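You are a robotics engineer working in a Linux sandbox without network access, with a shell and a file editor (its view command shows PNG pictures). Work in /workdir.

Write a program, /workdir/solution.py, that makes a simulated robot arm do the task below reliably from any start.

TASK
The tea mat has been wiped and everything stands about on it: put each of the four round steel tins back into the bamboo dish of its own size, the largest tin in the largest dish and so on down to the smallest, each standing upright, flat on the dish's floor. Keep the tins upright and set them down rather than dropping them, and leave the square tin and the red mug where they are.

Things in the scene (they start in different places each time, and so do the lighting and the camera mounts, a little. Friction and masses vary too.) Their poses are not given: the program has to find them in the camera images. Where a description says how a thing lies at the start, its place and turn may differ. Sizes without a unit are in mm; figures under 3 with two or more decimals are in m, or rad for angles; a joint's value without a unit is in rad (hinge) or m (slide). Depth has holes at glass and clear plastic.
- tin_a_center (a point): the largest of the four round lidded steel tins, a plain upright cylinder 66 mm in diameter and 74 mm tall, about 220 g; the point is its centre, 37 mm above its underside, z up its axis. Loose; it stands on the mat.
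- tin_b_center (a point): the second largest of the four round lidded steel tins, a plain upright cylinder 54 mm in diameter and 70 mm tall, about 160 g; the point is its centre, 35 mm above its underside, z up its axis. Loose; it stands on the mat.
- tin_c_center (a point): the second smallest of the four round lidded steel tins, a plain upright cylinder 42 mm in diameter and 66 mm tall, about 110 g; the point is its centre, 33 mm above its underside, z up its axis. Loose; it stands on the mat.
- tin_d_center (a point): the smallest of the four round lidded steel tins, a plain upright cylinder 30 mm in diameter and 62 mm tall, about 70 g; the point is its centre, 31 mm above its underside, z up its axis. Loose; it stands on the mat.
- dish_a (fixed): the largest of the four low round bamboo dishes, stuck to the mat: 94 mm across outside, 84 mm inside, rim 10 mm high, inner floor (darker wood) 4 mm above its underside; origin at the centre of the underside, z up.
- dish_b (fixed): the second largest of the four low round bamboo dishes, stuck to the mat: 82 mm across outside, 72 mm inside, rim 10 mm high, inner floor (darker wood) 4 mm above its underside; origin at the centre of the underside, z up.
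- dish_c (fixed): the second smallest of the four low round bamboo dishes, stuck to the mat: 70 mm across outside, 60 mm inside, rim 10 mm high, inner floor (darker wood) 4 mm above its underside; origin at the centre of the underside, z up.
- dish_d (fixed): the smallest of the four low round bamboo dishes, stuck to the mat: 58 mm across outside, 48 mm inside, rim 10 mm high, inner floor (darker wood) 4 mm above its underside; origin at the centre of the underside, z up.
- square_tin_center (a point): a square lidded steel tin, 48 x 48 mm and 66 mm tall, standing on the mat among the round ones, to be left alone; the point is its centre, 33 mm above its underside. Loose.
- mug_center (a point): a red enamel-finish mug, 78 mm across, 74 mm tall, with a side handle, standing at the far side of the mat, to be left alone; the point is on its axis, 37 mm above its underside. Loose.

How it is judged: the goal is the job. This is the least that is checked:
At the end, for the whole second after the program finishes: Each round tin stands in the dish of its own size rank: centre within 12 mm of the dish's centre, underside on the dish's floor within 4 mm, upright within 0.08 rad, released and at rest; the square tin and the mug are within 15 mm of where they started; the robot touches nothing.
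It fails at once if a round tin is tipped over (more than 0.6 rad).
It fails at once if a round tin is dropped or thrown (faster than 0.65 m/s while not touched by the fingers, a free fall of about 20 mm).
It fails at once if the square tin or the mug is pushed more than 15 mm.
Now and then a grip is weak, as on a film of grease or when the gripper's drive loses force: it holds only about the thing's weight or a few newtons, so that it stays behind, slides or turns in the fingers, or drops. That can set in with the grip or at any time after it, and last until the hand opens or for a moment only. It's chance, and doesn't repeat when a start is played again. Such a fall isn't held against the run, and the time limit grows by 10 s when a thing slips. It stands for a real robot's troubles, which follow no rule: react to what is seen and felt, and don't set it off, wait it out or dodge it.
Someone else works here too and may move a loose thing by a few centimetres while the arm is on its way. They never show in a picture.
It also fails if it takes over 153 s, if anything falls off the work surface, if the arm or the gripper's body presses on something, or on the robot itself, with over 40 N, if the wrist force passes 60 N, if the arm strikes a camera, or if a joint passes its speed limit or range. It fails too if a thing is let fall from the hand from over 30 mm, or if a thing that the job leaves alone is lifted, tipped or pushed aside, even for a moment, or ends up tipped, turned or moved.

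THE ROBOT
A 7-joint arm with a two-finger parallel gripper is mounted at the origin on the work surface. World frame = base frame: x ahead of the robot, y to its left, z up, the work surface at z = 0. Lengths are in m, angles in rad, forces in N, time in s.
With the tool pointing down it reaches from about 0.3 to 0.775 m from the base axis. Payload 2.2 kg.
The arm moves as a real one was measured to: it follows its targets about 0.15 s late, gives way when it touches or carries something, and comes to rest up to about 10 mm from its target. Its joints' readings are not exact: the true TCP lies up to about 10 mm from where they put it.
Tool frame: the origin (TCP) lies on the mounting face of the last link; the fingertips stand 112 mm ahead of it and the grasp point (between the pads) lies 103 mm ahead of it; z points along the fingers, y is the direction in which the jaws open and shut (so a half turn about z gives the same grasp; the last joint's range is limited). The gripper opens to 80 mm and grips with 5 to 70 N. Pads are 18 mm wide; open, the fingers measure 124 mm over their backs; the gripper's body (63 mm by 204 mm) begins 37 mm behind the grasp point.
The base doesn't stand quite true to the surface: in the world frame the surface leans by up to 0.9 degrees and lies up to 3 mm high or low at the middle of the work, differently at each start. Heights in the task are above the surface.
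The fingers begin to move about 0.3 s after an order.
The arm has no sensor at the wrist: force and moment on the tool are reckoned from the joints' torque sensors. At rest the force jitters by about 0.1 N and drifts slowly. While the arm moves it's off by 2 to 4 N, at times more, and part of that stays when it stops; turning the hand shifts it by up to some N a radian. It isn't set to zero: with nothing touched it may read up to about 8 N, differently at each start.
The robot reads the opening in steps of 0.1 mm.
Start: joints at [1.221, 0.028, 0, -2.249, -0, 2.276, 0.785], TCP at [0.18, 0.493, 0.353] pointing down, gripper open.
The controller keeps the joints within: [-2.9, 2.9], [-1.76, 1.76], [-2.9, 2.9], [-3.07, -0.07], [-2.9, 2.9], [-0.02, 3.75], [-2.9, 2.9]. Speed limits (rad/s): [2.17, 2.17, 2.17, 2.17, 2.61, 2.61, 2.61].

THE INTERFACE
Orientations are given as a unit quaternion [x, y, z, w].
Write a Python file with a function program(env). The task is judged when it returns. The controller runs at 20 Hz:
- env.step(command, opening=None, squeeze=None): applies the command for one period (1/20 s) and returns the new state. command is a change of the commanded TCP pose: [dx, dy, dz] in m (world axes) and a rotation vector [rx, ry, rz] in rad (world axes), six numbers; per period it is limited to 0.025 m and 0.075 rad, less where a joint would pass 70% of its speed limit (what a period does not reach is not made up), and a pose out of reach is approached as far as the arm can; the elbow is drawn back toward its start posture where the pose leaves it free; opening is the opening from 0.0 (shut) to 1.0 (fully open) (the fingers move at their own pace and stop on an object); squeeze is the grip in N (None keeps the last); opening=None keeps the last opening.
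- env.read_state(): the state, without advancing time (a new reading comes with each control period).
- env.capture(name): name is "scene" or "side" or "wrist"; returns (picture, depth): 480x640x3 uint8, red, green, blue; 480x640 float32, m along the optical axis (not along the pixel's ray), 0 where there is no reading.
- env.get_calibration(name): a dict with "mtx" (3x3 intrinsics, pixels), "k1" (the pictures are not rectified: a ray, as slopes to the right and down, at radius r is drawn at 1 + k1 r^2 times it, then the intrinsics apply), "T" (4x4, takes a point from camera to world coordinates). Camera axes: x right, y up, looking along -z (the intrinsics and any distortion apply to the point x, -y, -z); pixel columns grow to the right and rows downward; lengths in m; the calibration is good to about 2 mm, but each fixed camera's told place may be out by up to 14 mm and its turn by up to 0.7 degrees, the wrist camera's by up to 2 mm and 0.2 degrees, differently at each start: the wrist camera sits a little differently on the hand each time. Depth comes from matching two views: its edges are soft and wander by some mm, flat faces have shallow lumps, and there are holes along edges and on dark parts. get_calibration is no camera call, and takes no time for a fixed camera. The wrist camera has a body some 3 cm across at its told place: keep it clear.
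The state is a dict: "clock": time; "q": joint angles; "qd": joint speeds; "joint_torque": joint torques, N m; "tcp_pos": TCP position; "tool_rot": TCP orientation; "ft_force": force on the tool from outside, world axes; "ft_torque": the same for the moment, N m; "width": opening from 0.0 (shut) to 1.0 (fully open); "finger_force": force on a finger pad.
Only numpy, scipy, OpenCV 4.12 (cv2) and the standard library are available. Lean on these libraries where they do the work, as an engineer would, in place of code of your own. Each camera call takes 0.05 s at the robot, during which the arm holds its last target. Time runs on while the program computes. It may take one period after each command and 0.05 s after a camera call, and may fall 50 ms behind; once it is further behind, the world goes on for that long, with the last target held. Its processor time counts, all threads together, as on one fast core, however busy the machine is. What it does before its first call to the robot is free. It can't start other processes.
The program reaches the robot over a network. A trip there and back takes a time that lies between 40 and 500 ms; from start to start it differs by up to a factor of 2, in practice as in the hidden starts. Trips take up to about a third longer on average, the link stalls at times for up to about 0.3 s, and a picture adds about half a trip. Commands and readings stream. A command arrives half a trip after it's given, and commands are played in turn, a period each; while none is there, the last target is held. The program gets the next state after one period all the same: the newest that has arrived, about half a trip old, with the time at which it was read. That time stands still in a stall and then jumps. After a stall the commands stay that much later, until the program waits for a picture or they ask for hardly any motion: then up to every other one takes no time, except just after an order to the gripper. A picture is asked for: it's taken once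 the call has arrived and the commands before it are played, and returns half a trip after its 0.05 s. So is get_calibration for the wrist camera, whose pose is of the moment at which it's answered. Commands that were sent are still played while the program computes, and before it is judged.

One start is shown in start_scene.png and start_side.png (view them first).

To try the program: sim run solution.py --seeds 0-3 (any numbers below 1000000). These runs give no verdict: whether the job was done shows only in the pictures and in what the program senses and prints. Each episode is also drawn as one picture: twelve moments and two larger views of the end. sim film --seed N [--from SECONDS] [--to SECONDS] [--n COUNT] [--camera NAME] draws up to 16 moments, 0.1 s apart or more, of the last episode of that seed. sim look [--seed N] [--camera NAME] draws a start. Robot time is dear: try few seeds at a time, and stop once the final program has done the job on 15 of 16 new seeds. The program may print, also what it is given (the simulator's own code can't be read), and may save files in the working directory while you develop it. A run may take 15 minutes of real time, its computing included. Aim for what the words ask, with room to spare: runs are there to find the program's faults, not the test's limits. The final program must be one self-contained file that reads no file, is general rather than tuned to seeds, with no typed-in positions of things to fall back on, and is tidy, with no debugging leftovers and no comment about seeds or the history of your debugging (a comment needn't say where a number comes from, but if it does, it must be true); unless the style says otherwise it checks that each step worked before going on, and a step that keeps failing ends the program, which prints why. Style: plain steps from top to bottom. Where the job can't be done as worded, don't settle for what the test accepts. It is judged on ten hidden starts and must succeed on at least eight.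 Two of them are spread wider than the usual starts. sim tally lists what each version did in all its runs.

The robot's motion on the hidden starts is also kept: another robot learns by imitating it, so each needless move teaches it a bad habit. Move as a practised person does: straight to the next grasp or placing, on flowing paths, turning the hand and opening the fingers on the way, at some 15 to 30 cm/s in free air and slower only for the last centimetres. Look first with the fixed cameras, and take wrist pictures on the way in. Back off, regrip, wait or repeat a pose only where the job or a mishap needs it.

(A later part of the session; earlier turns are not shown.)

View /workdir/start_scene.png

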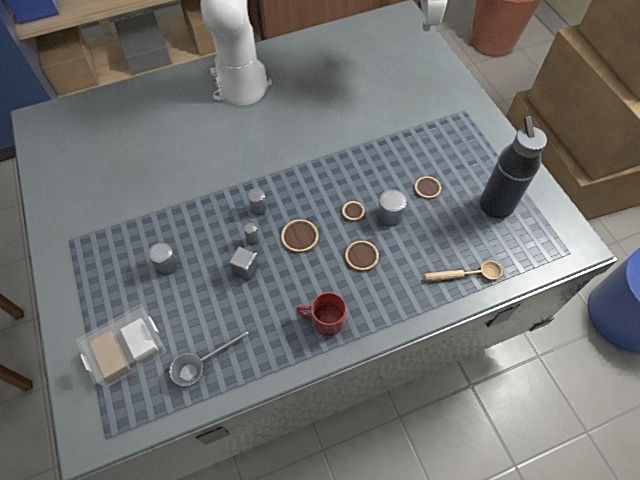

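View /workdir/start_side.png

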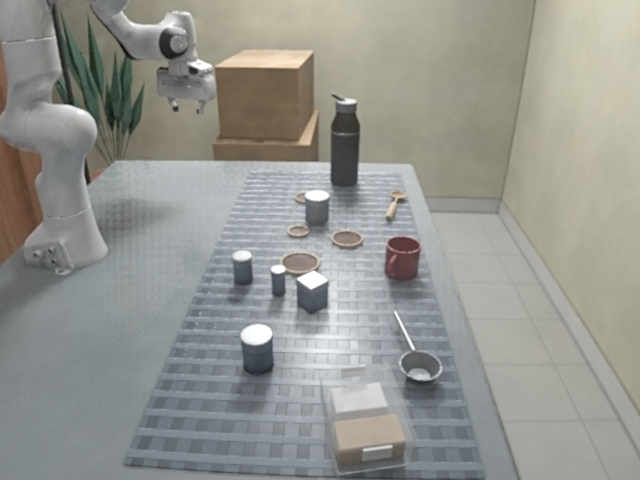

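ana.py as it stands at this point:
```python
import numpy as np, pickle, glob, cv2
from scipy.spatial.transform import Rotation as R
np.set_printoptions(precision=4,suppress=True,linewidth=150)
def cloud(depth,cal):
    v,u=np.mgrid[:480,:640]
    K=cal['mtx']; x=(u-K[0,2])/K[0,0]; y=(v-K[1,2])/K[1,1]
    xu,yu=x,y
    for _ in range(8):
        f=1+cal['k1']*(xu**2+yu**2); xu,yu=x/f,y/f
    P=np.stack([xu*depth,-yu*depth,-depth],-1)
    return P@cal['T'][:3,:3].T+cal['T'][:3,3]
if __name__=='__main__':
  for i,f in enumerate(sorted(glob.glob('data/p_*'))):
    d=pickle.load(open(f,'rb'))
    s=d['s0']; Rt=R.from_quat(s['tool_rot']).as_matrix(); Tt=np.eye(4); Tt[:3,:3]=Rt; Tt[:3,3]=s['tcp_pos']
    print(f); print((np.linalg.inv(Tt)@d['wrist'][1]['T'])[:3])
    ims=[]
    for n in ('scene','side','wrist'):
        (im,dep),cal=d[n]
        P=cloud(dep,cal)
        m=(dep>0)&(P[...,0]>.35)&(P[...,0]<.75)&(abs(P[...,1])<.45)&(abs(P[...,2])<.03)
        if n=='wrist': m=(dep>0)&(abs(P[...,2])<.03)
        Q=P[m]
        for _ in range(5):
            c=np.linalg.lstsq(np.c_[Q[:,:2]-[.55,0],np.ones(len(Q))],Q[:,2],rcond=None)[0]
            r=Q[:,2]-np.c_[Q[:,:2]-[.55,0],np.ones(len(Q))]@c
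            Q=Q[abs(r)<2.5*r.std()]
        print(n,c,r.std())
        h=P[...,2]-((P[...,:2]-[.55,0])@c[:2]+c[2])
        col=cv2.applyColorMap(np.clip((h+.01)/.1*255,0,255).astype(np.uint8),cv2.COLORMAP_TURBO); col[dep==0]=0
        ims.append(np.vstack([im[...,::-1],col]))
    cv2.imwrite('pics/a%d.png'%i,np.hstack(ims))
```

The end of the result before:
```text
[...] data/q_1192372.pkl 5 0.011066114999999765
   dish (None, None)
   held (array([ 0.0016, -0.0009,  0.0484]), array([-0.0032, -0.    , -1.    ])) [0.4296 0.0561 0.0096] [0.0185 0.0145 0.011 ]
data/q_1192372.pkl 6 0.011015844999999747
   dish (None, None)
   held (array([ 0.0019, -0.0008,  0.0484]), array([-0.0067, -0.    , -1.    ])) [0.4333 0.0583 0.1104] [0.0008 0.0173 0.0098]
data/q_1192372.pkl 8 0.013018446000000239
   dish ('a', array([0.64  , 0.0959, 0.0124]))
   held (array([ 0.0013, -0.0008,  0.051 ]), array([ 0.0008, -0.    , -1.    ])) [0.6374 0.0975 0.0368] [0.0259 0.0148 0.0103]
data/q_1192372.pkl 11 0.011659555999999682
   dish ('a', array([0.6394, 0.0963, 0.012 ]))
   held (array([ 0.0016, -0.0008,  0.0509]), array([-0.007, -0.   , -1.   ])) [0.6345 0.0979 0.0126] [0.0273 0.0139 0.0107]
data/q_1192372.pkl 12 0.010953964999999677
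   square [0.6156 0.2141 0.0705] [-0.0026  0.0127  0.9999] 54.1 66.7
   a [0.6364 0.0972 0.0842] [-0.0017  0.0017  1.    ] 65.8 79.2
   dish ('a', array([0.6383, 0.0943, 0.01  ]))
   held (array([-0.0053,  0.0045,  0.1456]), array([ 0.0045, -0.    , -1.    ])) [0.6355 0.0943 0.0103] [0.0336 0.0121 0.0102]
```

```bash
cd /workdir; cat > rec.txt <<'E'


# ======== development recording (not part of the solution)
import pickle as _pk
_program = program
class _Rec:
    def __init__(s, env): s.env=env; s.steps=[]; s.pics=[]; s.cal={}; s.ev=[]; s.arm=None
    def read_state(s): return s.env.read_state()
    def get_calibration(s,n): s.cal[n]=s.env.get_calibration(n); return s.cal[n]
    def capture(s,n):
        p=s.env.capture(n); s.pics.append((n,p,s.env.read_state(),len(s.steps))); return p
    def step(s,c,o=None,q=None):
        if _HOOK: c,o,q=_HOOK(s,c,o,q)
        st=s.env.step(c,o,q); s.steps.append((np.array(c),o,st,s.arm.plan.copy(),s.arm.trim.copy())); return st
_HOOK=None
def program(env):
    r=_Rec(env); g=globals(); f=lambda v:np.round(np.asarray(v)*1e3,1).tolist()
    init=Arm.__init__
    def ini(a,e): r.arm=a; init(a,e)
    Arm.__init__=ini
    def wrap(n):
        fn=g[n]
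        def w(*a,**k):
            r.ev.append((n,[x for x in a if isinstance(x,str)],len(r.steps),len(r.pics),env.read_state()['clock']))
            th=[x for x in a if isinstance(x,Map)]; nm=[x for x in a if isinstance(x,str)]
            if n=='reach_over': exp=th[0].tins[nm[0]].copy()
            out=fn(*a,**k)
            A=r.arm
            if n=='reach_over': print('%.1f'%A.state['clock'],nm[0],'at',f(out[0].centre),'off',f(out[0].centre[:2]-exp),'yaw %.2f'%A.plan[3],'room',f(room_at(out[0].centre,grasp_height(nm[0]),A.plan[3:4],hand_parts(opening_for(nm[0])),th[0].obstacles(but=nm[0]))))
            if n=='grasp': print('   grasp err',f((A.measured()-A.plan)),'gap',f(A.gap()))
            if n=='is_seated' : print('   seated?',out,f(a[0]-a[2]),'tilt %.3f'%np.arccos(min(1,a[1]@a[3].normal)),'F %.1f'%A.push())
            if n=='tin_in_hand': print('   held',None if out is None else (f(out[0]),f(out[1][0])))
            return out
        g[n]=w
    for n in 'reach_over grasp carry set_down let_go find_again is_seated tin_in_hand'.split(): wrap(n)
    try: _program(r)
    finally:
        key=int(abs(r.cal['scene']['T'][0,3])*1e6); print('key',key,'lag',r.arm.lag,'minF',min([s[2]['finger_force'] for s in r.steps if s[1]==0 and s[2]['finger_force']>0 and s[2]['tcp_pos'][2]>.18]+[99]))
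        _pk.dump((r.steps,r.pics,r.cal,r.ev,r.arm.mount),open('data/r_%d.pkl'%key,'wb'))
E
cat solution.py rec.txt > dev.py; sim run dev.py --seeds 0-1
```

```text
seed 0: ran (38.16 s, 0.05 s of it while the program computed)
  peaks (forces smoothed over 0.04 s; joint_speed as a share of its limit): {'wrist_N': 9.12, 'joint_speed': 0.4}
  printed:
    2.7 d at [451.7, 375.1, 78.9] off [12.3, 1.9] yaw 1.00 room [100.7]
       grasp err [1.4, 0.6, 1.4, -5.9, 0.5, 1.0] gap 29.1
       held ([-6.5, 1.2, 51.0], 17.5)
       seated? False [-6.4, 11.1, 18.4] tilt 0.045 F -4.8
       held ([-6.9, 1.4, 50.9], 26.3)
       seated? True [2.1, -1.0, 0.5] tilt 0.014 F -3.0
    tin d stands in its dish
    11.7 b at [678.3, -74.2, 84.6] off [-2.4, 3.0] yaw 0.20 room [22.0]
       grasp err [-2.6, 0.3, 2.9, -1.1, -1.6, 31.1] gap 53.1
       held ([-1.5, 1.4, 53.1], -14.7)
       seated? False [-6.9, -9.9, 14.9] tilt 0.029 F -6.5
       held ([-2.3, 1.4, 53.0], -0.8)
       seated? True [1.5, 0.7, -0.0] tilt 0.014 F 0.6
       held ([-2.5, 1.3, 53.0], 2.8)
       seated? True [1.3, 0.6, -0.0] tilt 0.018 F -4.2
    tin b stands in its dish
    20.8 a at [491.4, 9.7, 85.0] off [-4.2, 0.7] yaw 0.14 room [46.0]
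       grasp err [1.3, 0.7, -1.1, -0.9, -0.6, -1.0] gap 65.1
       held ([-5.8, 1.2, 50.5], 15.7)
       seated? False [-12.6, 0.6, 25.1] tilt 0.020 F -6.9
       held ([-6.9, 1.3, 50.3], 36.0)
       seated? True [4.9, -0.1, -0.1] tilt 0.018 F -3.9
    tin a stands in its dish
    28.1 c at [588.2, -64.3, 78.7] off [-1.0, -3.3] yaw 0.03 room [33.7]
       grasp err [-3.2, 0.2, 2.3, -6.9, 1.6, 24.4] gap 41.2
       held ([-2.4, 1.3, 51.3], -7.0)
       seated? False [-5.6, 5.4, 21.4] tilt 0.028 F -3.8
       held ([-3.6, 1.2, 51.3], 16.1)
       seated? True [2.7, -0.5, 0.3] tilt 0.019 F 5.8
       held ([-3.4, 1.2, 51.4], 10.5)
       seated? True [3.0, -0.7, 0.1] tilt 0.017 F -2.4
    tin c stands in its dish
    done: all four tins stand in their dishes
    key 1172769 lag 7 minF 34.99124228954315
seed 1: ran (33.82 s, 0.05 s of it while the program computed)
  peaks (forces smoothed over 0.04 s; joint_speed as a share of its limit): {'wrist_N': 8.48, 'joint_speed': 0.49}
  printed:
    2.4 d at [430.3, 326.1, 72.4] off [-6.1, 6.2] yaw 0.93 room [75.7]
       grasp err [0.1, 0.4, 1.3, -7.6, 2.5, 1.3] gap 29.1
       held ([-5.4, -0.9, 49.7], 17.7)
       seated? False [-12.7, 7.2, 20.7] tilt 0.038 F -1.2
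       held ([-6.2, -0.8, 49.6], 32.9)
       seated? True [2.1, 1.0, 0.5] tilt 0.015 F 1.4
    tin d stands in its dish
    10.6 b at [546.2, -213.9, 79.3] off [-4.1, -3.6] yaw 0.11 room [38.0]
       grasp err [0.5, 0.4, 3.2, -9.2, 19.8, 15.9] gap 53.1
       held ([-5.8, -0.7, 50.9], 8.1)
       seated? False [-9.8, -4.9, 15.7] tilt 0.045 F -2.2
       held ([-6.0, -0.6, 50.9], 10.1)
       seated? True [1.4, -0.7, 1.6] tilt 0.005 F -1.6
    tin b stands in its dish
    18.0 a at [432.9, 56.7, 82.0] off [-11.4, 3.6] yaw 0.17 room [36.7]
       grasp err [1.9, 1.0, -0.5, 1.7, 1.0, -0.8] gap 65.1
       held ([-6.5, -0.8, 50.1], 21.7)
       seated? False [-11.9, 5.3, 20.4] tilt 0.010 F -3.0
       held ([-7.0, -0.8, 50.1], 32.2)
       seated? True [-0.9, 1.7, 0.8] tilt 0.018 F 0.9
    tin a stands in its dish
    25.7 c at [691.7, -102.7, 75.6] off [-5.1, -0.2] yaw 0.06 room [23.1]
       grasp err [-1.6, 0.4, 3.7, 0.1, 2.3, 29.0] gap 41.2
       held ([-2.8, -0.8, 52.5], -14.1)
       seated? False [-7.6, 7.3, 24.1] tilt 0.029 F -0.7
       held ([-3.6, -0.9, 52.5], 1.9)
       seated? True [1.8, -0.9, 0.4] tilt 0.005 F -1.2
    tin c stands in its dish
    done: all four tins stand in their dishes
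    key 1192372 lag 7 minF 34.896421080920845
seed 0 drawn, picture: /workdir/pics/film_10_0.png
seed 1 drawn, picture: /workdir/pics/film_10_1.png
2 run
```

View /workdir/pics/film_10_0.png

```bash
cd /workdir; cat > tr.py <<'E'
from ana import *
import sys
steps,pics,cal,ev,mount=pickle.load(open('data/r_%s.pkl'%sys.argv[1],'rb'))
a,b=int(sys.argv[2]),int(sys.argv[3]); st=int(sys.argv[4]) if len(sys.argv)>4 else 1
for i,(c,o,s,plan,trim) in enumerate(steps):
    if not a<=i<b: continue
    for e in ev:
        if e[2]==i: print('##',e[:2])
    for p in pics:
        if p[3]==i: print('-- pic',p[0],p[2]['clock'],np.round((p[2]['tcp_pos']+R.from_quat(p[2]['tool_rot']).apply([0,0,.103]))*1e3,1),np.round(p[2]['ft_force'][2],1))
    r=R.from_quat(s['tool_rot']); g=s['tcp_pos']+r.apply([0,0,.103]); z=r.apply([0,0,1])
    if i%st==0: print(i,'%.2f'%s['clock'],'plan',np.round(plan[:3]*1e3,1),'%.2f'%plan[3],'meas',np.round(g*1e3,1),np.round(z[:2]*1e3),'trim',np.round(trim[:3]*1e3,1),'F',np.round(s['ft_force'],1),'%.1f %.1f'%(s['width']*80,s['finger_force']),'%.0f'%(o*80))
E
python3 tr.py 1172769 130 310
```

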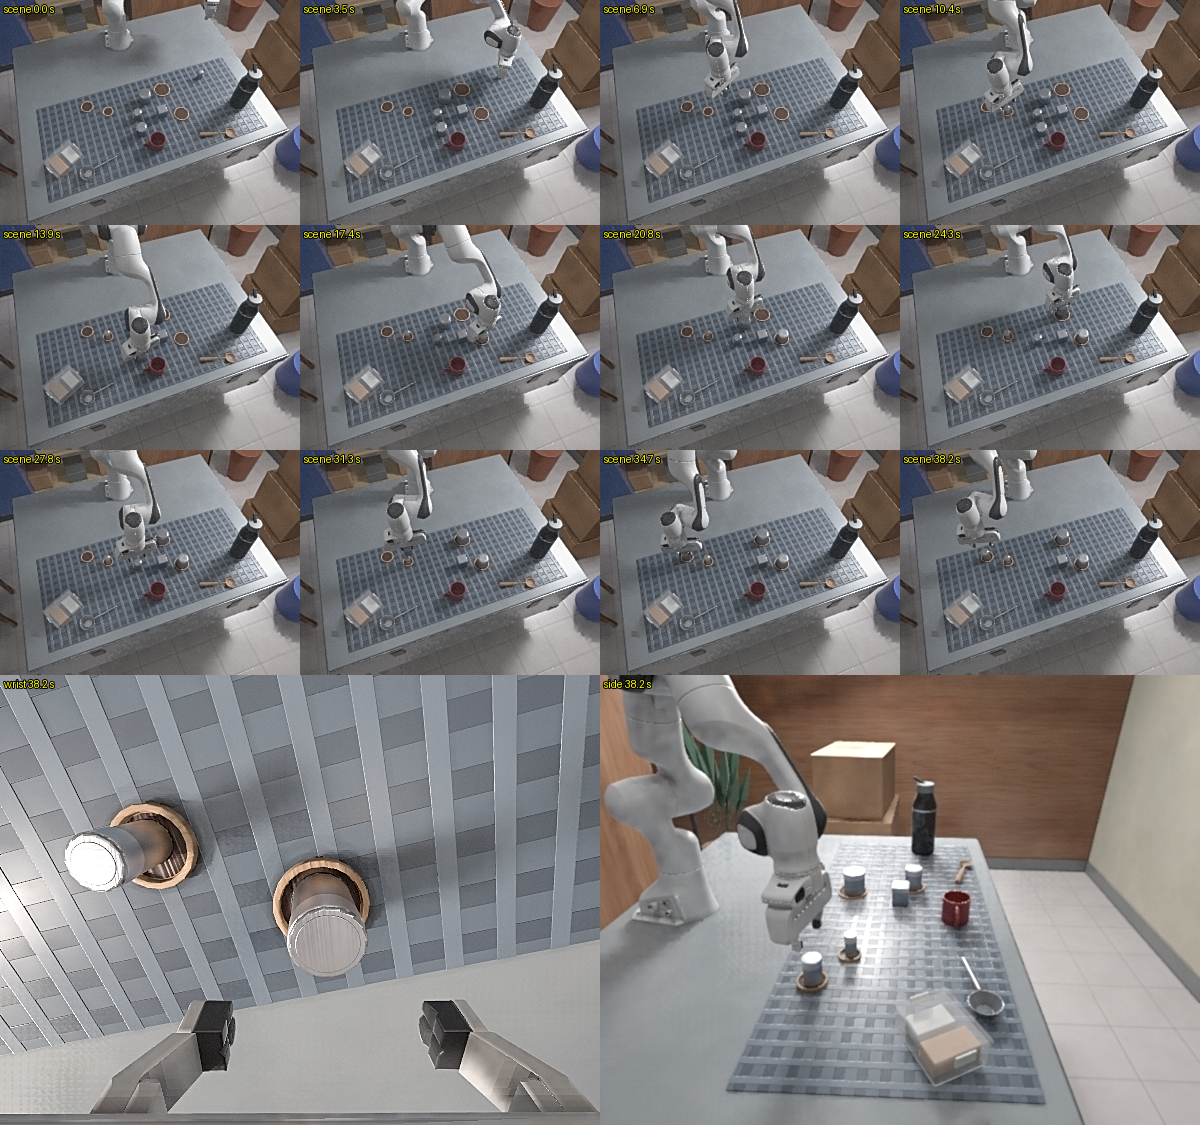

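```text
130 8.31 plan [ 501.5 -208.3   67.9] 0.40 meas [ 497.8 -199.5   83.7] [ 6. 40.] trim [-1.5 -0.4  0.7] F [ 5.1  1.5 -4.1] 29.1 35.0 0
131 8.36 plan [ 501.5 -208.3   65.8] 0.40 meas [ 498.5 -200.3   83.9] [11. 38.] trim [-1.5 -0.6  0.7] F [ 5.3  0.9 -3.8] 29.1 35.0 0
132 8.40 plan [ 501.5 -208.3   64.3] 0.40 meas [ 499.3 -201.4   84. ] [16. 36.] trim [-1.4 -0.9  0.7] F [ 4.6  1.4 -3.5] 29.1 35.0 0
133 8.46 plan [ 501.5 -208.3   63.2] 0.40 meas [ 500.2 -203.2   83.5] [23. 32.] trim [-1.3 -1.2  0.7] F [ 4.9  1.1 -3. ] 29.1 35.0 0
134 8.50 plan [ 501.5 -208.3   62.6] 0.40 meas [ 500.8 -204.5   82.4] [27. 29.] trim [-1.3 -1.5  0.7] F [ 5.3  1.2 -3. ] 29.1 35.0 0
135 8.56 plan [ 501.5 -208.3   62.3] 0.40 meas [ 501.  -205.9   79.7] [32. 25.] trim [-1.3 -1.7  0.7] F [ 4.8  1.2 -2.8] 29.1 35.0 0
136 8.60 plan [ 501.5 -208.3   62.3] 0.40 meas [ 501.  -206.5   77.2] [33. 23.] trim [-1.2 -1.9  0.7] F [ 5.1  0.1 -3.7] 29.1 35.0 0
137 8.65 plan [ 501.5 -208.3   62.3] 0.40 meas [ 500.7 -206.8   73.8] [34. 22.] trim [-1.2 -2.1  0.7] F [ 4.5  0.  -3.5] 29.1 35.0 0
138 8.70 plan [ 501.5 -208.3   62.3] 0.40 meas [ 500.5 -206.8   70.4] [34. 21.] trim [-1.2 -2.1  0.7] F [ 4.1  0.4 -3.5] 29.1 35.0 0
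139 8.75 plan [ 501.5 -208.3   62.3] 0.40 meas [ 500.2 -206.7   67.5] [35. 20.] trim [-1.2 -2.1  0.7] F [ 4.8  0.8 -4.2] 29.1 35.0 0
140 8.80 plan [ 501.5 -208.3   62.3] 0.40 meas [ 500.1 -206.7   65.3] [35. 19.] trim [-1.2 -2.1  0.7] F [3.9 2.5 3. ] 29.1 35.0 0
## ('let_go', ['d'])
141 8.85 plan [ 501.5 -208.3   62.3] 0.40 meas [ 501.2 -207.    65.4] [38. 17.] trim [-1.2 -2.1  0.7] F [ 4.6  1.  -3.3] 29.1 35.0 60
## ('tin_in_hand', ['d'])
-- pic wrist 9.25 [ 501.7 -208.8   65.4] -1.5
142 9.31 plan [ 501.5 -208.3   62.3] 0.40 meas [ 501.7 -208.9   65.4] [40. 20.] trim [-1.2 -2.1  0.7] F [ 3.4  0.5 -1.5] 29.1 35.0 60
143 9.35 plan [ 501.5 -208.3   62.3] 0.40 meas [ 501.7 -208.9   65.4] [40. 20.] trim [-1.2 -2.1  0.7] F [ 3.6  0.6 -1.6] 29.2 19.2 60
144 9.39 plan [ 501.5 -208.3   62.3] 0.40 meas [ 501.8 -208.9   65.4] [40. 20.] trim [-1.2 -2.1  0.7] F [ 3.6  0.5 -3. ] 31.3 0.0 60
145 9.45 plan [ 501.5 -208.3   62.3] 0.40 meas [ 501.8 -208.8   65.4] [40. 20.] trim [-1.2 -2.1  0.7] F [ 3.7  0.3 -3. ] 36.0 0.0 60
## ('is_seated', [])
## ('reach_over', ['b'])
146 9.45 plan [ 501.5 -208.3   62.5] 0.40 meas [ 501.8 -208.8   65.4] [40. 20.] trim [-1.2 -2.1  0.7] F [ 3.7  0.3 -3. ] 36.0 0.0 60
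147 9.56 plan [ 501.5 -208.3   63.7] 0.40 meas [ 501.8 -208.7   65.4] [40. 20.] trim [-1.2 -2.1  0.7] F [ 3.7  0.3 -3.1] 46.4 0.0 60
148 9.60 plan [ 501.5 -208.3   66.5] 0.40 meas [ 501.8 -208.7   65.4] [40. 20.] trim [-1.2 -2.1  0.7] F [ 3.7  0.1 -2.9] 50.4 0.0 60
149 9.65 plan [ 501.5 -208.3   71.5] 0.40 meas [ 501.8 -208.7   65.3] [40. 20.] trim [-1.2 -2.1  0.7] F [ 3.7 -0.  -2.9] 55.4 0.0 60
150 9.70 plan [ 501.5 -208.3   78.7] 0.40 meas [ 501.8 -208.7   65.3] [40. 20.] trim [-1.2 -2.1  0.7] F [ 3.7 -0.1 -3. ] 58.4 0.0 60
151 9.75 plan [ 501.5 -208.2   87.5] 0.40 meas [ 501.8 -208.7   65.2] [39. 20.] trim [-1.2 -2.1  0.7] F [ 3.7 -0.2 -3.1] 59.4 0.0 60
152 9.80 plan [ 501.9 -208.    96.9] 0.40 meas [ 501.8 -208.8   65.2] [39. 20.] trim [-1.2 -2.1  0.7] F [ 3.7 -0.2 -2.9] 59.8 0.0 60
153 9.86 plan [ 503.4 -206.9  105.8] 0.39 meas [ 501.8 -208.8   65.1] [39. 20.] trim [-1.2 -2.1  0.7] F [ 3.7 -0.2 -2.9] 60.0 0.0 60
154 9.89 plan [ 506.8 -204.4  113.3] 0.39 meas [ 501.8 -208.9   65.1] [39. 20.] trim [-1.2 -2.1  0.7] F [ 3.7 -0.3 -2.8] 60.0 0.0 60
155 9.96 plan [ 512.6 -200.1  119. ] 0.38 meas [ 501.7 -209.    65. ] [39. 20.] trim [-1.2 -2.1  0.7] F [ 3.7 -0.5 -2.6] 60.0 0.0 60
156 10.00 plan [ 520.8 -194.1  123. ] 0.37 meas [ 501.7 -209.1   65. ] [38. 19.] trim [-1.2 -2.1  0.7] F [ 3.6 -0.5 -3. ] 60.0 0.0 60
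157 10.05 plan [ 530.8 -186.8  125.6] 0.36 meas [ 501.8 -209.5   65.6] [39. 17.] trim [-1.2 -2.1  0.7] F [ 3.1  0.3 -3.8] 60.0 0.0 60
158 10.10 plan [ 541.8 -178.8  127.5] 0.35 meas [ 502.5 -210.    67.8] [41. 15.] trim [-1.2 -2.1  0.7] F [ 4.3  0.3 -3.7] 60.0 0.0 60
159 10.14 plan [ 553.  -170.6  129.2] 0.34 meas [ 503.1 -210.3   71.3] [45. 12.] trim [-1.2 -2.1  0.7] F [ 4.6  0.7 -4.9] 60.0 0.0 60
160 10.20 plan [ 564.2 -162.4  130.9] 0.32 meas [ 504.8 -210.5   79.2] [55.  6.] trim [-1.2 -2.1  0.7] F [ 3.7 -0.2 -5.8] 60.0 0.0 60
161 10.26 plan [ 575.4 -154.2  132.7] 0.31 meas [ 506.7 -210.    89.9] [63.  3.] trim [-1.2 -2.1  0.7] F [ 3.7 -1.  -4.8] 60.0 0.0 60
162 10.30 plan [ 586.6 -146.   134.4] 0.30 meas [ 508.5 -209.    98.5] [67.  3.] trim [-1.2 -2.1  0.7] F [ 4.4 -1.2 -3.7] 60.0 0.0 80
163 10.36 plan [ 597.9 -137.8  136.1] 0.28 meas [ 511.7 -205.7  110.4] [72.  5.] trim [-1.2 -2.1  0.7] F [ 3.2 -2.3 -2. ] 60.0 0.0 80
164 10.40 plan [ 609.1 -129.6  137.8] 0.27 meas [ 514.8 -201.5  117.8] [74.  6.] trim [-1.2 -2.1  0.7] F [ 3.  -0.6 -2.5] 60.0 0.0 80
165 10.46 plan [ 620.3 -121.4  139.5] 0.26 meas [ 521.3 -192.9  126.1] [77.  9.] trim [-1.2 -2.1  0.7] F [ 3.1 -0.1 -3.5] 60.0 0.0 80
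166 10.50 plan [ 631.5 -113.2  141.2] 0.24 meas [ 527.6 -185.3  130.4] [78. 11.] trim [-1.2 -2.1  0.7] F [ 2.6 -0.3 -2.4] 60.0 0.0 80
167 10.55 plan [ 642.7 -105.   142.9] 0.23 meas [ 536.5 -174.9  134.4] [79. 12.] trim [-1.2 -2.1  0.7] F [ 3.  -0.3 -2.5] 60.0 0.0 80
168 10.59 plan [653.5 -97.1 144.3] 0.22 meas [ 544.4 -165.9  137.1] [80. 13.] trim [-1.2 -2.1  0.7] F [ 3.9  0.3 -2.5] 60.0 0.0 80
169 10.65 plan [663.2 -90.  144.9] 0.21 meas [ 556.3 -153.8  140.1] [80. 14.] trim [-1.2 -2.1  0.7] F [ 4.6 -0.7 -2.4] 60.0 0.0 80
170 10.70 plan [671.  -84.4 143.9] 0.20 meas [ 566.8 -144.4  142. ] [80. 15.] trim [-1.2 -2.1  0.7] F [ 4.6  0.4 -2.1] 60.0 0.0 80
171 10.76 plan [676.3 -80.4 141.2] 0.19 meas [ 579.2 -134.5  143.7] [80. 15.] trim [-1.2 -2.1  0.7] F [ 2.5  0.  -2.2] 60.0 0.0 80
172 10.80 plan [679.3 -78.3 137. ] 0.19 meas [ 588.2 -128.1  144.7] [79. 14.] trim [-1.2 -2.1  0.7] F [ 3.6 -0.4 -2.8] 60.0 0.0 80
173 10.86 plan [680.5 -77.4 132.4] 0.19 meas [ 600.8 -119.4  146. ] [78. 14.] trim [-1.2 -2.1  0.7] F [ 3.3  0.2 -2.6] 60.4 0.0 80
174 10.90 plan [680.8 -77.2 128.4] 0.19 meas [ 609.9 -113.3  147. ] [77. 14.] trim [-1.2 -2.1  0.7] F [ 4.4 -0.2 -3.8] 62.8 0.0 80
175 10.95 plan [680.8 -77.2 125.7] 0.19 meas [ 620.7 -105.7  148.4] [76. 15.] trim [-1.2 -2.1  0.7] F [ 4.8 -0.5 -4.7] 66.9 0.0 80
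176 11.01 plan [680.8 -77.2 124.3] 0.19 meas [633.2 -96.8 150. ] [75. 15.] trim [-1.2 -2.1  0.7] F [ 4.8 -0.6 -4.5] 72.3 0.0 80
177 11.06 plan [680.8 -77.2 123.9] 0.19 meas [643.3 -89.3 151. ] [74. 15.] trim [-1.2 -2.1  0.7] F [ 4.8 -0.4 -2.7] 76.9 0.0 80
178 11.09 plan [680.8 -77.2 123.8] 0.19 meas [649.5 -84.8 151.1] [72. 15.] trim [-1.2 -2.1  0.7] F [ 4.2 -0.7 -3.3] 78.5 0.0 80
179 11.15 plan [680.8 -77.2 123.8] 0.19 meas [658.8 -78.3 149.9] [70. 15.] trim [-1.2 -2.1  0.7] F [ 3.9  0.  -3. ] 79.6 0.0 80
180 11.21 plan [680.8 -77.2 123.8] 0.19 meas [666.  -74.5 146.2] [66. 14.] trim [-1.2 -2.1  0.7] F [ 4.3  0.6 -3.2] 79.8 0.0 80
## ('grasp', ['b'])
-- pic wrist 11.65 [683.  -77.4 123.3] -3.6
181 11.71 plan [683.  -77.3 123.1] 0.20 meas [683.5 -77.3 124. ] [54.  5.] trim [-3.5 -1.9  1.2] F [ 4.3 -0.1 -3.9] 80.0 0.0 80
182 11.75 plan [682.8 -77.2 122.4] 0.20 meas [683.5 -77.4 124.2] [54.  5.] trim [-3.5 -1.9  1.2] F [ 4.3 -0.2 -4. ] 80.0 0.0 80
183 11.80 plan [682.2 -76.8 120.5] 0.20 meas [683.4 -77.3 124.1] [53.  5.] trim [-3.5 -1.9  1.2] F [ 4.4 -0.1 -4.2] 80.0 0.0 80
184 11.86 plan [681.5 -76.2 117.1] 0.20 meas [683.4 -77.4 124.1] [53.  5.] trim [-3.6 -1.9  1.2] F [ 4.3 -0.1 -4.2] 80.0 0.0 80
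185 11.90 plan [680.5 -75.6 112.3] 0.20 meas [683.3 -77.3 124.1] [53.  5.] trim [-3.6 -1.9  1.2] F [ 4.5 -0.2 -4.3] 80.0 0.0 80
186 11.96 plan [679.7 -75.  106.3] 0.20 meas [683.3 -77.3 124.1] [53.  5.] trim [-3.6 -1.9  1.2] F [ 4.5 -0.1 -4.2] 80.0 0.0 80
187 11.99 plan [679.1 -74.5  99.7] 0.20 meas [683.3 -77.3 124.1] [53.  5.] trim [-3.6 -1.9  1.2] F [ 4.5 -0.1 -4.2] 80.0 0.0 80
188 12.05 plan [678.8 -74.3  92.7] 0.20 meas [683.2 -77.4 124. ] [52.  5.] trim [-3.7 -1.9  1.2] F [ 4.5 -0.2 -4.4] 80.0 0.0 80
189 12.10 plan [678.7 -74.3  85.8] 0.20 meas [683.  -77.4 123.9] [51.  4.] trim [-3.7 -1.9  1.2] F [ 4.6 -0.2 -4.1] 80.0 0.0 80
190 12.16 plan [678.7 -74.3  79.1] 0.20 meas [682.3 -77.5 123.3] [47.  4.] trim [-3.7 -1.8  1.2] F [ 5.  -0.2 -3.6] 80.0 0.0 80
191 12.20 plan [678.7 -74.3  73.1] 0.20 meas [681.5 -77.3 122.2] [43.  3.] trim [-3.8 -1.7  1.2] F [ 5.  -0.2 -3.2] 80.0 0.0 80
192 12.26 plan [678.7 -74.3  68.4] 0.20 meas [680.  -76.8 119. ] [36.  2.] trim [-3.9 -1.6  1.2] F [ 4.2  0.4 -2.5] 80.0 0.0 80
193 12.30 plan [678.7 -74.3  65.2] 0.20 meas [678.7 -76.2 115.4] [30.  1.] trim [-3.9 -1.4  1.2] F [ 4.2  0.4 -2.4] 80.0 0.0 80
194 12.35 plan [678.7 -74.3  63.4] 0.20 meas [677.  -75.5 109.5] [21.  0.] trim [-3.9 -1.3  1.2] F [ 3.9  0.9 -1.5] 80.0 0.0 80
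195 12.40 plan [678.7 -74.3  62.7] 0.20 meas [675.1 -74.8 102.4] [11. -0.] trim [-3.7 -1.2  1.2] F [ 3.2 -0.  -3. ] 80.0 0.0 80
196 12.45 plan [678.7 -74.3  62.6] 0.20 meas [673.3 -74.3  94.8] [ 1. -1.] trim [-3.4 -1.2  1.2] F [ 4.1  0.2 -3.4] 80.0 0.0 80
197 12.50 plan [678.7 -74.3  62.6] 0.20 meas [671.9 -74.1  87.3] [-9. -1.] trim [-3.4 -1.2  1.2] F [ 6.   0.2 -3.4] 80.0 0.0 0
-- pic scene 12.9167 [675.2 -73.9  64.7] -3.4
198 12.97 plan [678.7 -74.3  62.6] 0.20 meas [675.8 -74.   65.3] [-14.  -7.] trim [-3.4 -1.2  1.2] F [ 5.3 -0.6 -3.3] 80.0 0.0 0
199 13.01 plan [678.7 -74.3  62.6] 0.20 meas [676.  -74.1  65.5] [-13.  -7.] trim [-3.4 -1.2  1.2] F [ 5.5 -0.5 -3.4] 79.8 0.0 0
200 13.07 plan [678.7 -74.3  62.6] 0.20 meas [676.  -74.2  65.5] [-13.  -7.] trim [-3.4 -1.2  1.2] F [ 5.4 -0.4 -3.6] 76.6 0.0 0
201 13.12 plan [678.7 -74.3  62.6] 0.20 meas [676.  -74.2  65.5] [-13.  -7.] trim [-3.4 -1.2  1.2] F [ 5.3 -0.4 -3.5] 72.3 0.0 0
202 13.16 plan [678.7 -74.3  62.6] 0.20 meas [676.  -74.2  65.5] [-13.  -7.] trim [-3.4 -1.2  1.2] F [ 5.3 -0.4 -3.6] 68.4 0.0 0
203 13.21 plan [678.7 -74.3  62.6] 0.20 meas [676.  -74.3  65.5] [-13.  -7.] trim [-3.4 -1.2  1.2] F [ 5.3 -0.5 -3.5] 63.6 0.0 0
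204 13.27 plan [678.7 -74.3  62.6] 0.20 meas [676.  -74.2  65.5] [-13.  -7.] trim [-3.4 -1.2  1.2] F [ 4.7 -0.4 -3.8] 57.8 0.0 0
205 13.31 plan [678.7 -74.3  62.6] 0.20 meas [676.  -74.   65.5] [-13.  -7.] trim [-3.4 -1.2  1.2] F [ 5.4 -0.4 -3.3] 53.7 0.3 0
206 13.36 plan [678.7 -74.3  62.6] 0.20 meas [676.1 -74.   65.5] [-13.  -7.] trim [-3.4 -1.2  1.2] F [ 5.  -0.7 -3.1] 53.1 35.0 0
## ('carry', ['b'])
207 13.42 plan [678.7 -74.3  62.8] 0.20 meas [676.1 -74.   65.5] [-13.  -7.] trim [-3.4 -1.2  1.2] F [ 4.7 -0.6 -2.7] 53.1 35.0 0
208 13.47 plan [678.7 -74.3  64. ] 0.20 meas [676.1 -74.   65.5] [-13.  -7.] trim [-3.4 -1.2  1.2] F [ 4.4 -0.5 -2.4] 53.1 35.0 0
209 13.51 plan [678.7 -74.3  66.9] 0.20 meas [676.1 -74.   65.5] [-13.  -7.] trim [-3.4 -1.2  1.2] F [ 4.4 -0.5 -2.4] 53.1 35.0 0
210 13.56 plan [678.7 -74.2  71.9] 0.20 meas [676.1 -74.   65.5] [-13.  -7.] trim [-3.4 -1.2  1.2] F [ 4.3 -0.5 -2.3] 53.1 35.0 0
211 13.61 plan [678.7 -74.2  79.2] 0.20 meas [676.1 -74.   65.5] [-13.  -7.] trim [-3.4 -1.2  1.2] F [ 4.4 -0.5 -2.3] 53.1 35.0 0
212 13.67 plan [678.6 -73.9  88.5] 0.20 meas [676.1 -74.   65.5] [-13.  -7.] trim [-3.4 -1.2  1.2] F [ 4.4 -0.6 -2.3] 53.1 35.0 0
213 13.70 plan [678.5 -73.2  99.4] 0.20 meas [676.1 -74.   65.5] [-13.  -7.] trim [-3.4 -1.2  1.2] F [ 4.4 -0.6 -2.4] 53.1 35.0 0
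214 13.75 plan [678.4 -72.1 111.4] 0.20 meas [676.1 -74.   65.5] [-13.  -7.] trim [-3.4 -1.2  1.2] F [ 4.5 -0.6 -2.6] 53.1 35.0 0
215 13.81 plan [678.1 -70.4 124.1] 0.20 meas [676.2 -74.1  65.5] [-13.  -7.] trim [-3.4 -1.2  1.2] F [ 4.6 -0.6 -3.3] 53.1 35.0 0
216 13.86 plan [677.7 -67.7 136.5] 0.20 meas [676.2 -74.1  65.6] [-13.  -7.] trim [-3.4 -1.2  1.2] F [ 5.  -0.6 -4.9] 53.1 35.0 0
217 13.92 plan [677.1 -63.3 147.5] 0.20 meas [676.5 -74.3  66.2] [-12.  -8.] trim [-3.4 -1.2  1.2] F [ 4.2 -0.8 -6.8] 53.1 35.0 0
218 13.97 plan [676.1 -56.7 155.9] 0.21 meas [677.  -74.5  68.4] [-10.  -8.] trim [-3.4 -1.2  1.2] F [ 3.9 -0.4 -7.2] 53.1 35.0 0
219 14.02 plan [674.8 -47.5 161.3] 0.21 meas [677.9 -74.6  73.3] [-4. -9.] trim [-3.4 -1.2  1.2] F [ 4.3 -0.3 -8.9] 53.1 35.0 0
220 14.06 plan [673.1 -36.  164.1] 0.21 meas [679.1 -74.5  79.9] [  3. -10.] trim [-3.4 -1.2  1.2] F [ 3.9  0.6 -8.4] 53.1 35.0 0
221 14.10 plan [671.2 -23.  165. ] 0.22 meas [680.4 -74.1  88.7] [ 10. -11.] trim [-3.4 -1.2  1.2] F [ 4.3 -0.7 -7.5] 53.1 35.0 0
222 14.16 plan [669.2  -9.3 165. ] 0.23 meas [681.7 -72.8 104. ] [ 16. -10.] trim [-3.4 -1.2  1.2] F [ 4.6 -0.5 -7.2] 53.1 35.0 0
223 14.22 plan [667.2   4.5 164.9] 0.23 meas [682.2 -70.3 121.4] [19. -7.] trim [-3.4 -1.2  1.2] F [ 4.6 -1.4 -6.3] 53.1 35.0 0
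224 14.26 plan [665.1  18.4 164.5] 0.24 meas [681.9 -67.4 133.9] [20. -5.] trim [-3.4 -1.2  1.2] F [ 4.6 -1.1 -5.2] 53.1 35.0 0
225 14.32 plan [663.1  32.2 164. ] 0.25 meas [680.3 -61.4 149.4] [20. -0.] trim [-3.4 -1.2  1.2] F [ 4.8 -2.4 -3.7] 53.1 35.0 0
226 14.36 plan [661.1  46.  163.2] 0.25 meas [678.4 -55.2 158. ] [19.  3.] trim [-3.4 -1.2  1.2] F [ 5.3 -2.7 -3.6] 53.1 35.0 0
227 14.41 plan [659.1  59.8 162.2] 0.26 meas [675.6 -45.3 164.9] [16.  7.] trim [-3.4 -1.2  1.2] F [ 5.9 -4.  -3. ] 53.1 35.0 0
228 14.46 plan [657.1  73.6 161. ] 0.26 meas [672.5 -32.8 167.8] [13. 10.] trim [-3.4 -1.2  1.2] F [ 4.7 -3.5 -4. ] 53.1 35.0 0
229 14.51 plan [655.1  87.4 159.7] 0.27 meas [669.  -18.2 167.4] [ 8. 12.] trim [-3.4 -1.2  1.2] F [ 4.4 -2.3 -3.3] 53.1 35.0 0
230 14.56 plan [653.1 101.1 158.3] 0.28 meas [665.2  -2.4 165.1] [-0. 13.] trim [-3.4 -1.2  1.2] F [ 3.4 -1.7 -6.2] 53.1 35.0 0
231 14.62 plan [651.1 114.2 156.1] 0.28 meas [661.2  16.2 161.5] [-10.  13.] trim [-3.4 -1.2  1.2] F [ 4.4 -1.2 -6.7] 53.1 35.0 0
232 14.67 plan [649.4 126.3 152.2] 0.29 meas [658.2  31.4 159. ] [-16.  12.] trim [-3.4 -1.2  1.2] F [ 4.9  0.9 -6.8] 53.1 35.0 0
233 14.70 plan [647.8 136.7 146.2] 0.29 meas [656.5  41.1 157.7] [-19.  11.] trim [-3.4 -1.2  1.2] F [ 4.3  0.2 -7.5] 53.1 35.0 0
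234 14.76 plan [646.6 145.2 138.1] 0.30 meas [653.9  57.3 156.4] [-22.  10.] trim [-3.4 -1.2  1.2] F [ 4.5 -0.6 -7.1] 53.1 35.0 0
235 14.80 plan [645.7 151.5 128.6] 0.30 meas [652.3  68.4 155.8] [-24.   9.] trim [-3.4 -1.2  1.2] F [ 5.  -0.9 -5.9] 53.1 35.0 0
236 14.87 plan [645.1 155.7 118.9] 0.30 meas [649.8  85.8 155.3] [-25.   8.] trim [-3.4 -1.2  1.2] F [ 4.6 -1.6 -6. ] 53.1 35.0 0
237 14.92 plan [644.7 158.3 109.9] 0.30 meas [647.7  98.8 155.1] [-26.   7.] trim [-3.4 -1.2  1.2] F [ 5.3 -1.6 -6.6] 53.1 35.0 0
238 14.96 plan [644.5 159.5 102.5] 0.30 meas [645.7 109.5 154.8] [-27.   7.] trim [-3.4 -1.2  1.2] F [ 4.4  0.1 -5.8] 53.1 35.0 0
239 15.01 plan [644.4 160.   96.9] 0.30 meas [643.3 122.  154.2] [-27.   6.] trim [-3.4 -1.2  1.2] F [ 3.7  0.2 -5.2] 53.1 35.0 0
240 15.06 plan [644.4 160.1  93.1] 0.30 meas [641.2 133.7 152.4] [-26.   5.] trim [-3.4 -1.2  1.2] F [ 3.6 -0.3 -3.5] 53.1 35.0 0
241 15.12 plan [644.4 160.1  91. ] 0.30 meas [639.  145.3 147.3] [-26.   4.] trim [-3.4 -1.2  1.2] F [ 3.2  1.1 -2.8] 53.1 35.0 0
242 15.16 plan [644.4 160.1  90. ] 0.30 meas [637.7 151.7 141.4] [-26.   2.] trim [-3.4 -1.2  1.2] F [ 2.7  0.2 -3.9] 53.1 35.0 0
243 15.21 plan [644.4 160.1  89.7] 0.30 meas [636.3 157.4 132. ] [-27.   1.] trim [-3.4 -1.2  1.2] F [ 3.8  0.4 -2.7] 53.1 35.0 0
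244 15.26 plan [644.4 160.1  89.7] 0.30 meas [635.2 160.7 121. ] [-28.  -0.] trim [-3.4 -1.2  1.2] F [ 3.9  0.7 -5.1] 53.1 35.0 0
## ('set_down', ['b'])
245 15.31 plan [644.4 160.1  89.7] 0.30 meas [634.7 162.  109.9] [-29.  -1.] trim [-3.4 -1.2  1.2] F [ 4.4 -0.3 -6.4] 53.1 35.0 0
246 15.36 plan [644.4 160.1  89.7] 0.30 meas [634.8 161.9  99.9] [-30.  -1.] trim [-3.4 -1.2  1.2] F [ 3.9 -0.2 -7.7] 53.1 35.0 0
## ('tin_in_hand', ['b'])
## ('is_seated', [])
-- pic wrist 15.7667 [642.8 160.7  88.7] -6.5
247 15.82 plan [642.9 160.7  88.7] 0.30 meas [642.8 160.6  88.7] [-17.   1.] trim [-1.9 -1.8  2.2] F [ 4.9  0.2 -6.9] 53.1 35.0 0
248 15.88 plan [643.1 161.2  88.6] 0.30 meas [642.8 160.6  88.7] [-17.   1.] trim [-1.9 -1.8  2.2] F [ 5.   0.1 -6.6] 53.1 35.0 0
249 15.92 plan [643.7 162.1  88.5] 0.30 meas [642.8 160.7  88.7] [-17.   1.] trim [-1.9 -1.8  2.2] F [ 4.9  0.2 -6.8] 53.1 35.0 0
250 15.97 plan [644.5 163.7  88.2] 0.30 meas [642.8 160.6  88.7] [-17.   1.] trim [-1.9 -1.8  2.2] F [ 5.   0.3 -6.8] 53.1 35.0 0
251 16.01 plan [645.6 165.7  87.5] 0.30 meas [642.8 160.6  88.7] [-17.   1.] trim [-1.9 -1.8  2.2] F [ 4.9  0.4 -6.7] 53.1 35.0 0
252 16.07 plan [646.7 167.7  86.1] 0.30 meas [642.8 160.6  88.7] [-17.   1.] trim [-1.9 -1.8  2.2] F [ 5.   0.4 -6.8] 53.1 35.0 0
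253 16.12 plan [647.5 169.3  84. ] 0.30 meas [642.8 160.7  88.7] [-17.   1.] trim [-1.9 -1.8  2.2] F [ 5.   0.3 -6.6] 53.1 35.0 0
254 16.17 plan [648.  170.2  81.5] 0.30 meas [642.8 160.6  88.7] [-17.   1.] trim [-1.9 -1.7  2.2] F [ 4.9  0.4 -6.8] 53.1 35.0 0
255 16.22 plan [648.2 170.5  78.8] 0.30 meas [642.8 160.7  88.7] [-17.   1.] trim [-1.8 -1.7  2.2] F [ 5.   0.2 -6.6] 53.1 35.0 0
256 16.27 plan [648.2 170.6  76.4] 0.30 meas [642.8 161.   88.7] [-17.   1.] trim [-1.8 -1.6  2.2] F [ 5.1 -0.  -6.6] 53.1 35.0 0
257 16.32 plan [648.2 170.6  74.3] 0.30 meas [642.7 161.8  88.7] [-16.   1.] trim [-1.6 -1.4  2.2] F [ 4.3 -0.3 -6.4] 53.1 35.0 0
258 16.37 plan [648.2 170.6  72.8] 0.30 meas [642.9 162.8  88.9] [-14.   1.] trim [-1.4 -1.   2.2] F [ 3.9 -0.7 -6.2] 53.1 35.0 0
259 16.40 plan [648.2 170.6  71.7] 0.30 meas [643.1 164.   89.1] [-12.   2.] trim [-1.1 -0.7  2.2] F [ 4.  -0.8 -6.2] 53.1 35.0 0
260 16.40 plan [648.2 170.6  71.1] 0.30 meas [643.1 164.   89.1] [-12.   2.] trim [-0.7 -0.3  2.2] F [ 4.  -0.8 -6.2] 53.1 35.0 0
261 16.52 plan [648.2 170.6  70.9] 0.30 meas [643.6 168.8  87.6] [-4.  4.] trim [-0.3  0.1  2.2] F [ 5.4  0.2 -5.8] 53.1 35.0 0
262 16.57 plan [648.2 170.6  70.8] 0.30 meas [643.5 170.2  85.5] [-2.  4.] trim [0.  0.3 2.2] F [ 5.5  0.8 -5.6] 53.1 35.0 0
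263 16.62 plan [648.2 170.6  70.8] 0.30 meas [643.3 171.   82.7] [-1.  4.] trim [0.4 0.3 2.2] F [ 4.9  0.7 -5.7] 53.1 35.0 0
264 16.67 plan [648.2 170.6  70.8] 0.30 meas [643.2 171.   79.6] [0. 3.] trim [0.4 0.3 2.2] F [ 4.4  1.2 -6.3] 53.1 35.0 0
265 16.72 plan [648.2 170.6  70.8] 0.30 meas [643.2 170.8  76.8] [0. 3.] trim [0.4 0.3 2.2] F [ 3.9  1.2 -6.9] 53.1 35.0 0
266 16.77 plan [648.2 170.6  70.8] 0.30 meas [643.5 170.5  74.7] [1. 2.] trim [0.4 0.3 2.2] F [ 4.   0.8 -6.9] 53.1 35.0 0
267 16.82 plan [648.2 170.6  70.8] 0.30 meas [644.2 170.3  73.1] [2. 2.] trim [0.4 0.3 2.2] F [ 4.5  0.5 -7. ] 53.1 35.0 0
268 16.87 plan [648.2 170.6  70.8] 0.30 meas [644.7 170.4  72.6] [2. 2.] trim [0.4 0.3 2.2] F [ 4.5  0.3 -6.5] 53.1 35.0 0
269 16.92 plan [648.2 170.6  70. ] 0.30 meas [645.4 170.7  72.5] [3. 2.] trim [0.4 0.3 2.2] F [ 4.8 -0.  -6.6] 53.1 35.0 0
270 16.97 plan [648.2 170.6  69.2] 0.30 meas [646.  171.1  72.7] [4. 2.] trim [0.4 0.3 2.2] F [ 4.3 -0.4 -6.7] 53.1 35.0 0
271 17.02 plan [648.2 170.6  68.4] 0.30 meas [646.7 171.6  73.1] [6. 3.] trim [0.4 0.3 2.2] F [ 4.4 -0.3 -6.1] 53.1 35.0 0
272 17.07 plan [648.2 170.6  67.6] 0.30 meas [647.1 171.8  73.4] [7. 2.] trim [0.4 0.3 2.2] F [ 4.7  0.1 -5.8] 53.1 35.0 0
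273 17.12 plan [648.2 170.6  66.8] 0.30 meas [647.3 171.8  73.5] [7. 2.] trim [0.4 0.3 2.2] F [ 4.5 -0.1 -5.8] 53.1 35.0 0
274 17.17 plan [648.2 170.6  66. ] 0.30 meas [647.3 171.8  73.6] [7. 2.] trim [0.4 0.3 2.2] F [ 4.4 -0.1 -6. ] 53.1 35.0 0
275 17.23 plan [648.2 170.6  65.2] 0.30 meas [647.4 171.7  73.5] [7. 1.] trim [0.4 0.3 2.2] F [ 4.3 -0.2 -6. ] 53.1 35.0 0
276 17.26 plan [648.2 170.6  64.4] 0.30 meas [647.3 171.6  73.5] [7. 1.] trim [0.4 0.3 2.2] F [ 4.4 -0.2 -6. ] 53.1 35.0 0
277 17.32 plan [648.2 170.6  63.6] 0.30 meas [647.2 171.5  73.1] [7. 1.] trim [0.4 0.3 2.2] F [ 4.5 -0.3 -6. ] 53.1 35.0 0
278 17.37 plan [648.2 170.6  62.8] 0.30 meas [647.1 171.4  72.6] [6. 0.] trim [0.4 0.3 2.2] F [ 4.7 -0.6 -5.9] 53.1 35.0 0
279 17.41 plan [648.2 170.6  62. ] 0.30 meas [646.9 171.3  72. ] [ 5. -0.] trim [0.4 0.3 2.2] F [ 4.7 -0.9 -5.9] 53.1 35.0 0
280 17.47 plan [648.2 170.6  61.2] 0.30 meas [647.  171.3  71.5] [ 5. -1.] trim [0.4 0.3 2.2] F [ 3.9 -1.5 -3.5] 53.1 35.0 0
281 17.52 plan [648.2 170.6  61.2] 0.30 meas [647.1 171.4  71.6] [ 6. -1.] trim [0.4 0.3 2.2] F [ 3.9 -1.5 -3.8] 53.1 35.0 0
282 17.57 plan [648.2 170.6  61.2] 0.30 meas [647.1 171.4  71.5] [ 6. -1.] trim [0.4 0.3 2.2] F [ 3.8 -1.4 -3.3] 53.1 35.0 0
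## ('tin_in_hand', ['b'])
## ('is_seated', [])
## ('let_go', ['b'])
-- pic wrist 18.0167 [647.3 171.5  71.4] 0.6
283 18.08 plan [647.3 171.5  71.4] 0.30 meas [647.3 171.5  71.4] [ 6. -2.] trim [ 1.4 -0.6 -7.9] F [ 3.  -1.4  0.7] 53.1 35.0 80
## ('tin_in_hand', ['b'])
-- pic wrist 18.475 [647.3 171.5  71.4] 0.8
284 18.52 plan [647.3 171.5  71.4] 0.30 meas [647.3 171.5  71.4] [ 6. -3.] trim [ 1.4 -0.6 -7.9] F [ 3.  -1.4  0.9] 53.1 35.0 80
285 18.57 plan [647.3 171.5  71.4] 0.30 meas [647.3 171.5  71.4] [ 6. -3.] trim [ 1.4 -0.6 -7.9] F [ 3.1 -1.2  0.5] 53.3 17.7 80
286 18.62 plan [647.3 171.5  71.4] 0.30 meas [647.2 171.4  70.8] [ 6. -3.] trim [ 1.4 -0.6 -7.9] F [ 3.8 -1.  -4. ] 55.8 0.0 80
287 18.68 plan [647.3 171.5  71.4] 0.30 meas [647.  171.2  69.1] [ 6. -3.] trim [ 1.4 -0.6 -7.9] F [ 4.1 -0.5 -4.2] 60.8 0.0 80
## ('is_seated', [])
## ('reach_over', ['a'])
288 18.72 plan [647.3 171.5  71.6] 0.30 meas [646.8 171.   67.7] [ 5. -4.] trim [ 1.4 -0.6 -7.9] F [ 3.3 -0.9 -4.5] 64.7 0.0 80
289 18.77 plan [647.3 171.5  72.8] 0.30 meas [646.8 170.9  66.1] [ 5. -4.] trim [ 1.4 -0.6 -7.9] F [ 3.7 -0.5 -4.9] 70.3 0.0 80
290 18.82 plan [647.3 171.5  75.6] 0.30 meas [646.9 170.9  65.3] [ 5. -4.] trim [ 1.4 -0.6 -7.9] F [ 3.6 -0.3 -4.8] 74.5 0.0 80
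291 18.87 plan [647.3 171.5  80.6] 0.30 meas [647.2 171.   65. ] [ 6. -4.] trim [ 1.4 -0.6 -7.9] F [ 3.9 -0.7 -4.6] 78.1 0.0 80
292 18.93 plan [647.3 171.5  87.8] 0.30 meas [647.5 171.1  65.2] [ 6. -4.] trim [ 1.4 -0.6 -7.9] F [ 4.2 -0.9 -4.4] 79.4 0.0 80
293 18.97 plan [647.1 171.4  96.5] 0.30 meas [647.8 171.1  65.4] [ 7. -4.] trim [ 1.4 -0.6 -7.9] F [ 4.3 -1.  -4.6] 79.8 0.0 80
294 19.02 plan [646.5 170.6 105.6] 0.30 meas [648.1 171.3  65.7] [ 8. -4.] trim [ 1.4 -0.6 -7.9] F [ 4.2 -1.1 -4.6] 80.0 0.0 80
295 19.07 plan [644.5 168.6 113.9] 0.30 meas [648.2 171.3  65.8] [ 8. -4.] trim [ 1.4 -0.6 -7.9] F [ 4.2 -1.2 -4.7] 80.0 0.0 80
296 19.12 plan [640.8 164.6 120.4] 0.30 meas [648.3 171.4  65.9] [ 8. -4.] trim [ 1.4 -0.6 -7.9] F [ 4.3 -1.  -4.6] 80.0 0.0 80
297 19.17 plan [635.  158.4 125.1] 0.29 meas [648.5 171.4  66.1] [ 9. -4.] trim [ 1.4 -0.6 -7.9] F [ 4.2 -0.8 -4.9] 80.0 0.0 80
298 19.22 plan [627.4 150.3 128.2] 0.28 meas [648.9 171.5  66.9] [10. -3.] trim [ 1.4 -0.6 -7.9] F [ 3.8 -0.6 -5.7] 80.0 0.0 80
299 19.27 plan [618.6 140.8 130.1] 0.28 meas [649.9 171.8  70. ] [14. -3.] trim [ 1.4 -0.6 -7.9] F [ 4.7 -0.4 -6.7] 80.0 0.0 80
300 19.31 plan [609.2 130.7 131.5] 0.27 meas [650.6 172.   73.2] [18. -2.] trim [ 1.4 -0.6 -7.9] F [ 3.4 -0.3 -7.4] 80.0 0.0 80
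301 19.37 plan [599.7 120.6 132.7] 0.26 meas [651.9 172.1  81.4] [28.  0.] trim [ 1.4 -0.6 -7.9] F [ 3.2 -1.1 -7.4] 80.0 0.0 80
302 19.42 plan [590.2 110.4 134. ] 0.25 meas [652.5 171.4  90.3] [36.  1.] trim [ 1.4 -0.6 -7.9] F [ 5.   0.6 -5.3] 80.0 0.0 80
303 19.47 plan [580.7 100.2 135.3] 0.24 meas [651.5 169.3  99.5] [40.  0.] trim [ 1.4 -0.6 -7.9] F [ 5.9  1.4 -3.6] 80.0 0.0 80
304 19.52 plan [571.2  90.  136.6] 0.23 meas [648.6 165.3 107.7] [42. -3.] trim [ 1.4 -0.6 -7.9] F [ 6.7  1.9 -2.3] 80.0 0.0 80
305 19.57 plan [561.6  79.8 137.8] 0.22 meas [642.3 157.6 114.4] [40. -8.] trim [ 1.4 -0.6 -7.9] F [ 7.7  2.8 -1.4] 80.0 0.0 80
306 19.62 plan [552.1  69.6 139.1] 0.21 meas [635.7 150.3 117.1] [ 34. -14.] trim [ 1.4 -0.6 -7.9] F [ 6.9  2.5 -1.9] 80.0 0.0 80
307 19.68 plan [542.6  59.4 140.4] 0.20 meas [624.2 138.  118.6] [ 20. -22.] trim [ 1.4 -0.6 -7.9] F [ 4.2  1.6 -2.3] 80.0 0.0 80
308 19.72 plan [533.1  49.2 141.7] 0.19 meas [615.7 128.6 118.9] [ 11. -26.] trim [ 1.4 -0.6 -7.9] F [ 4.5 -0.1 -3.3] 80.0 0.0 80
309 19.77 plan [523.7  39.2 142.8] 0.19 meas [604.3 115.7 119.1] [  4. -30.] trim [ 1.4 -0.6 -7.9] F [ 5.   0.2 -3.5] 80.0 0.0 80
```

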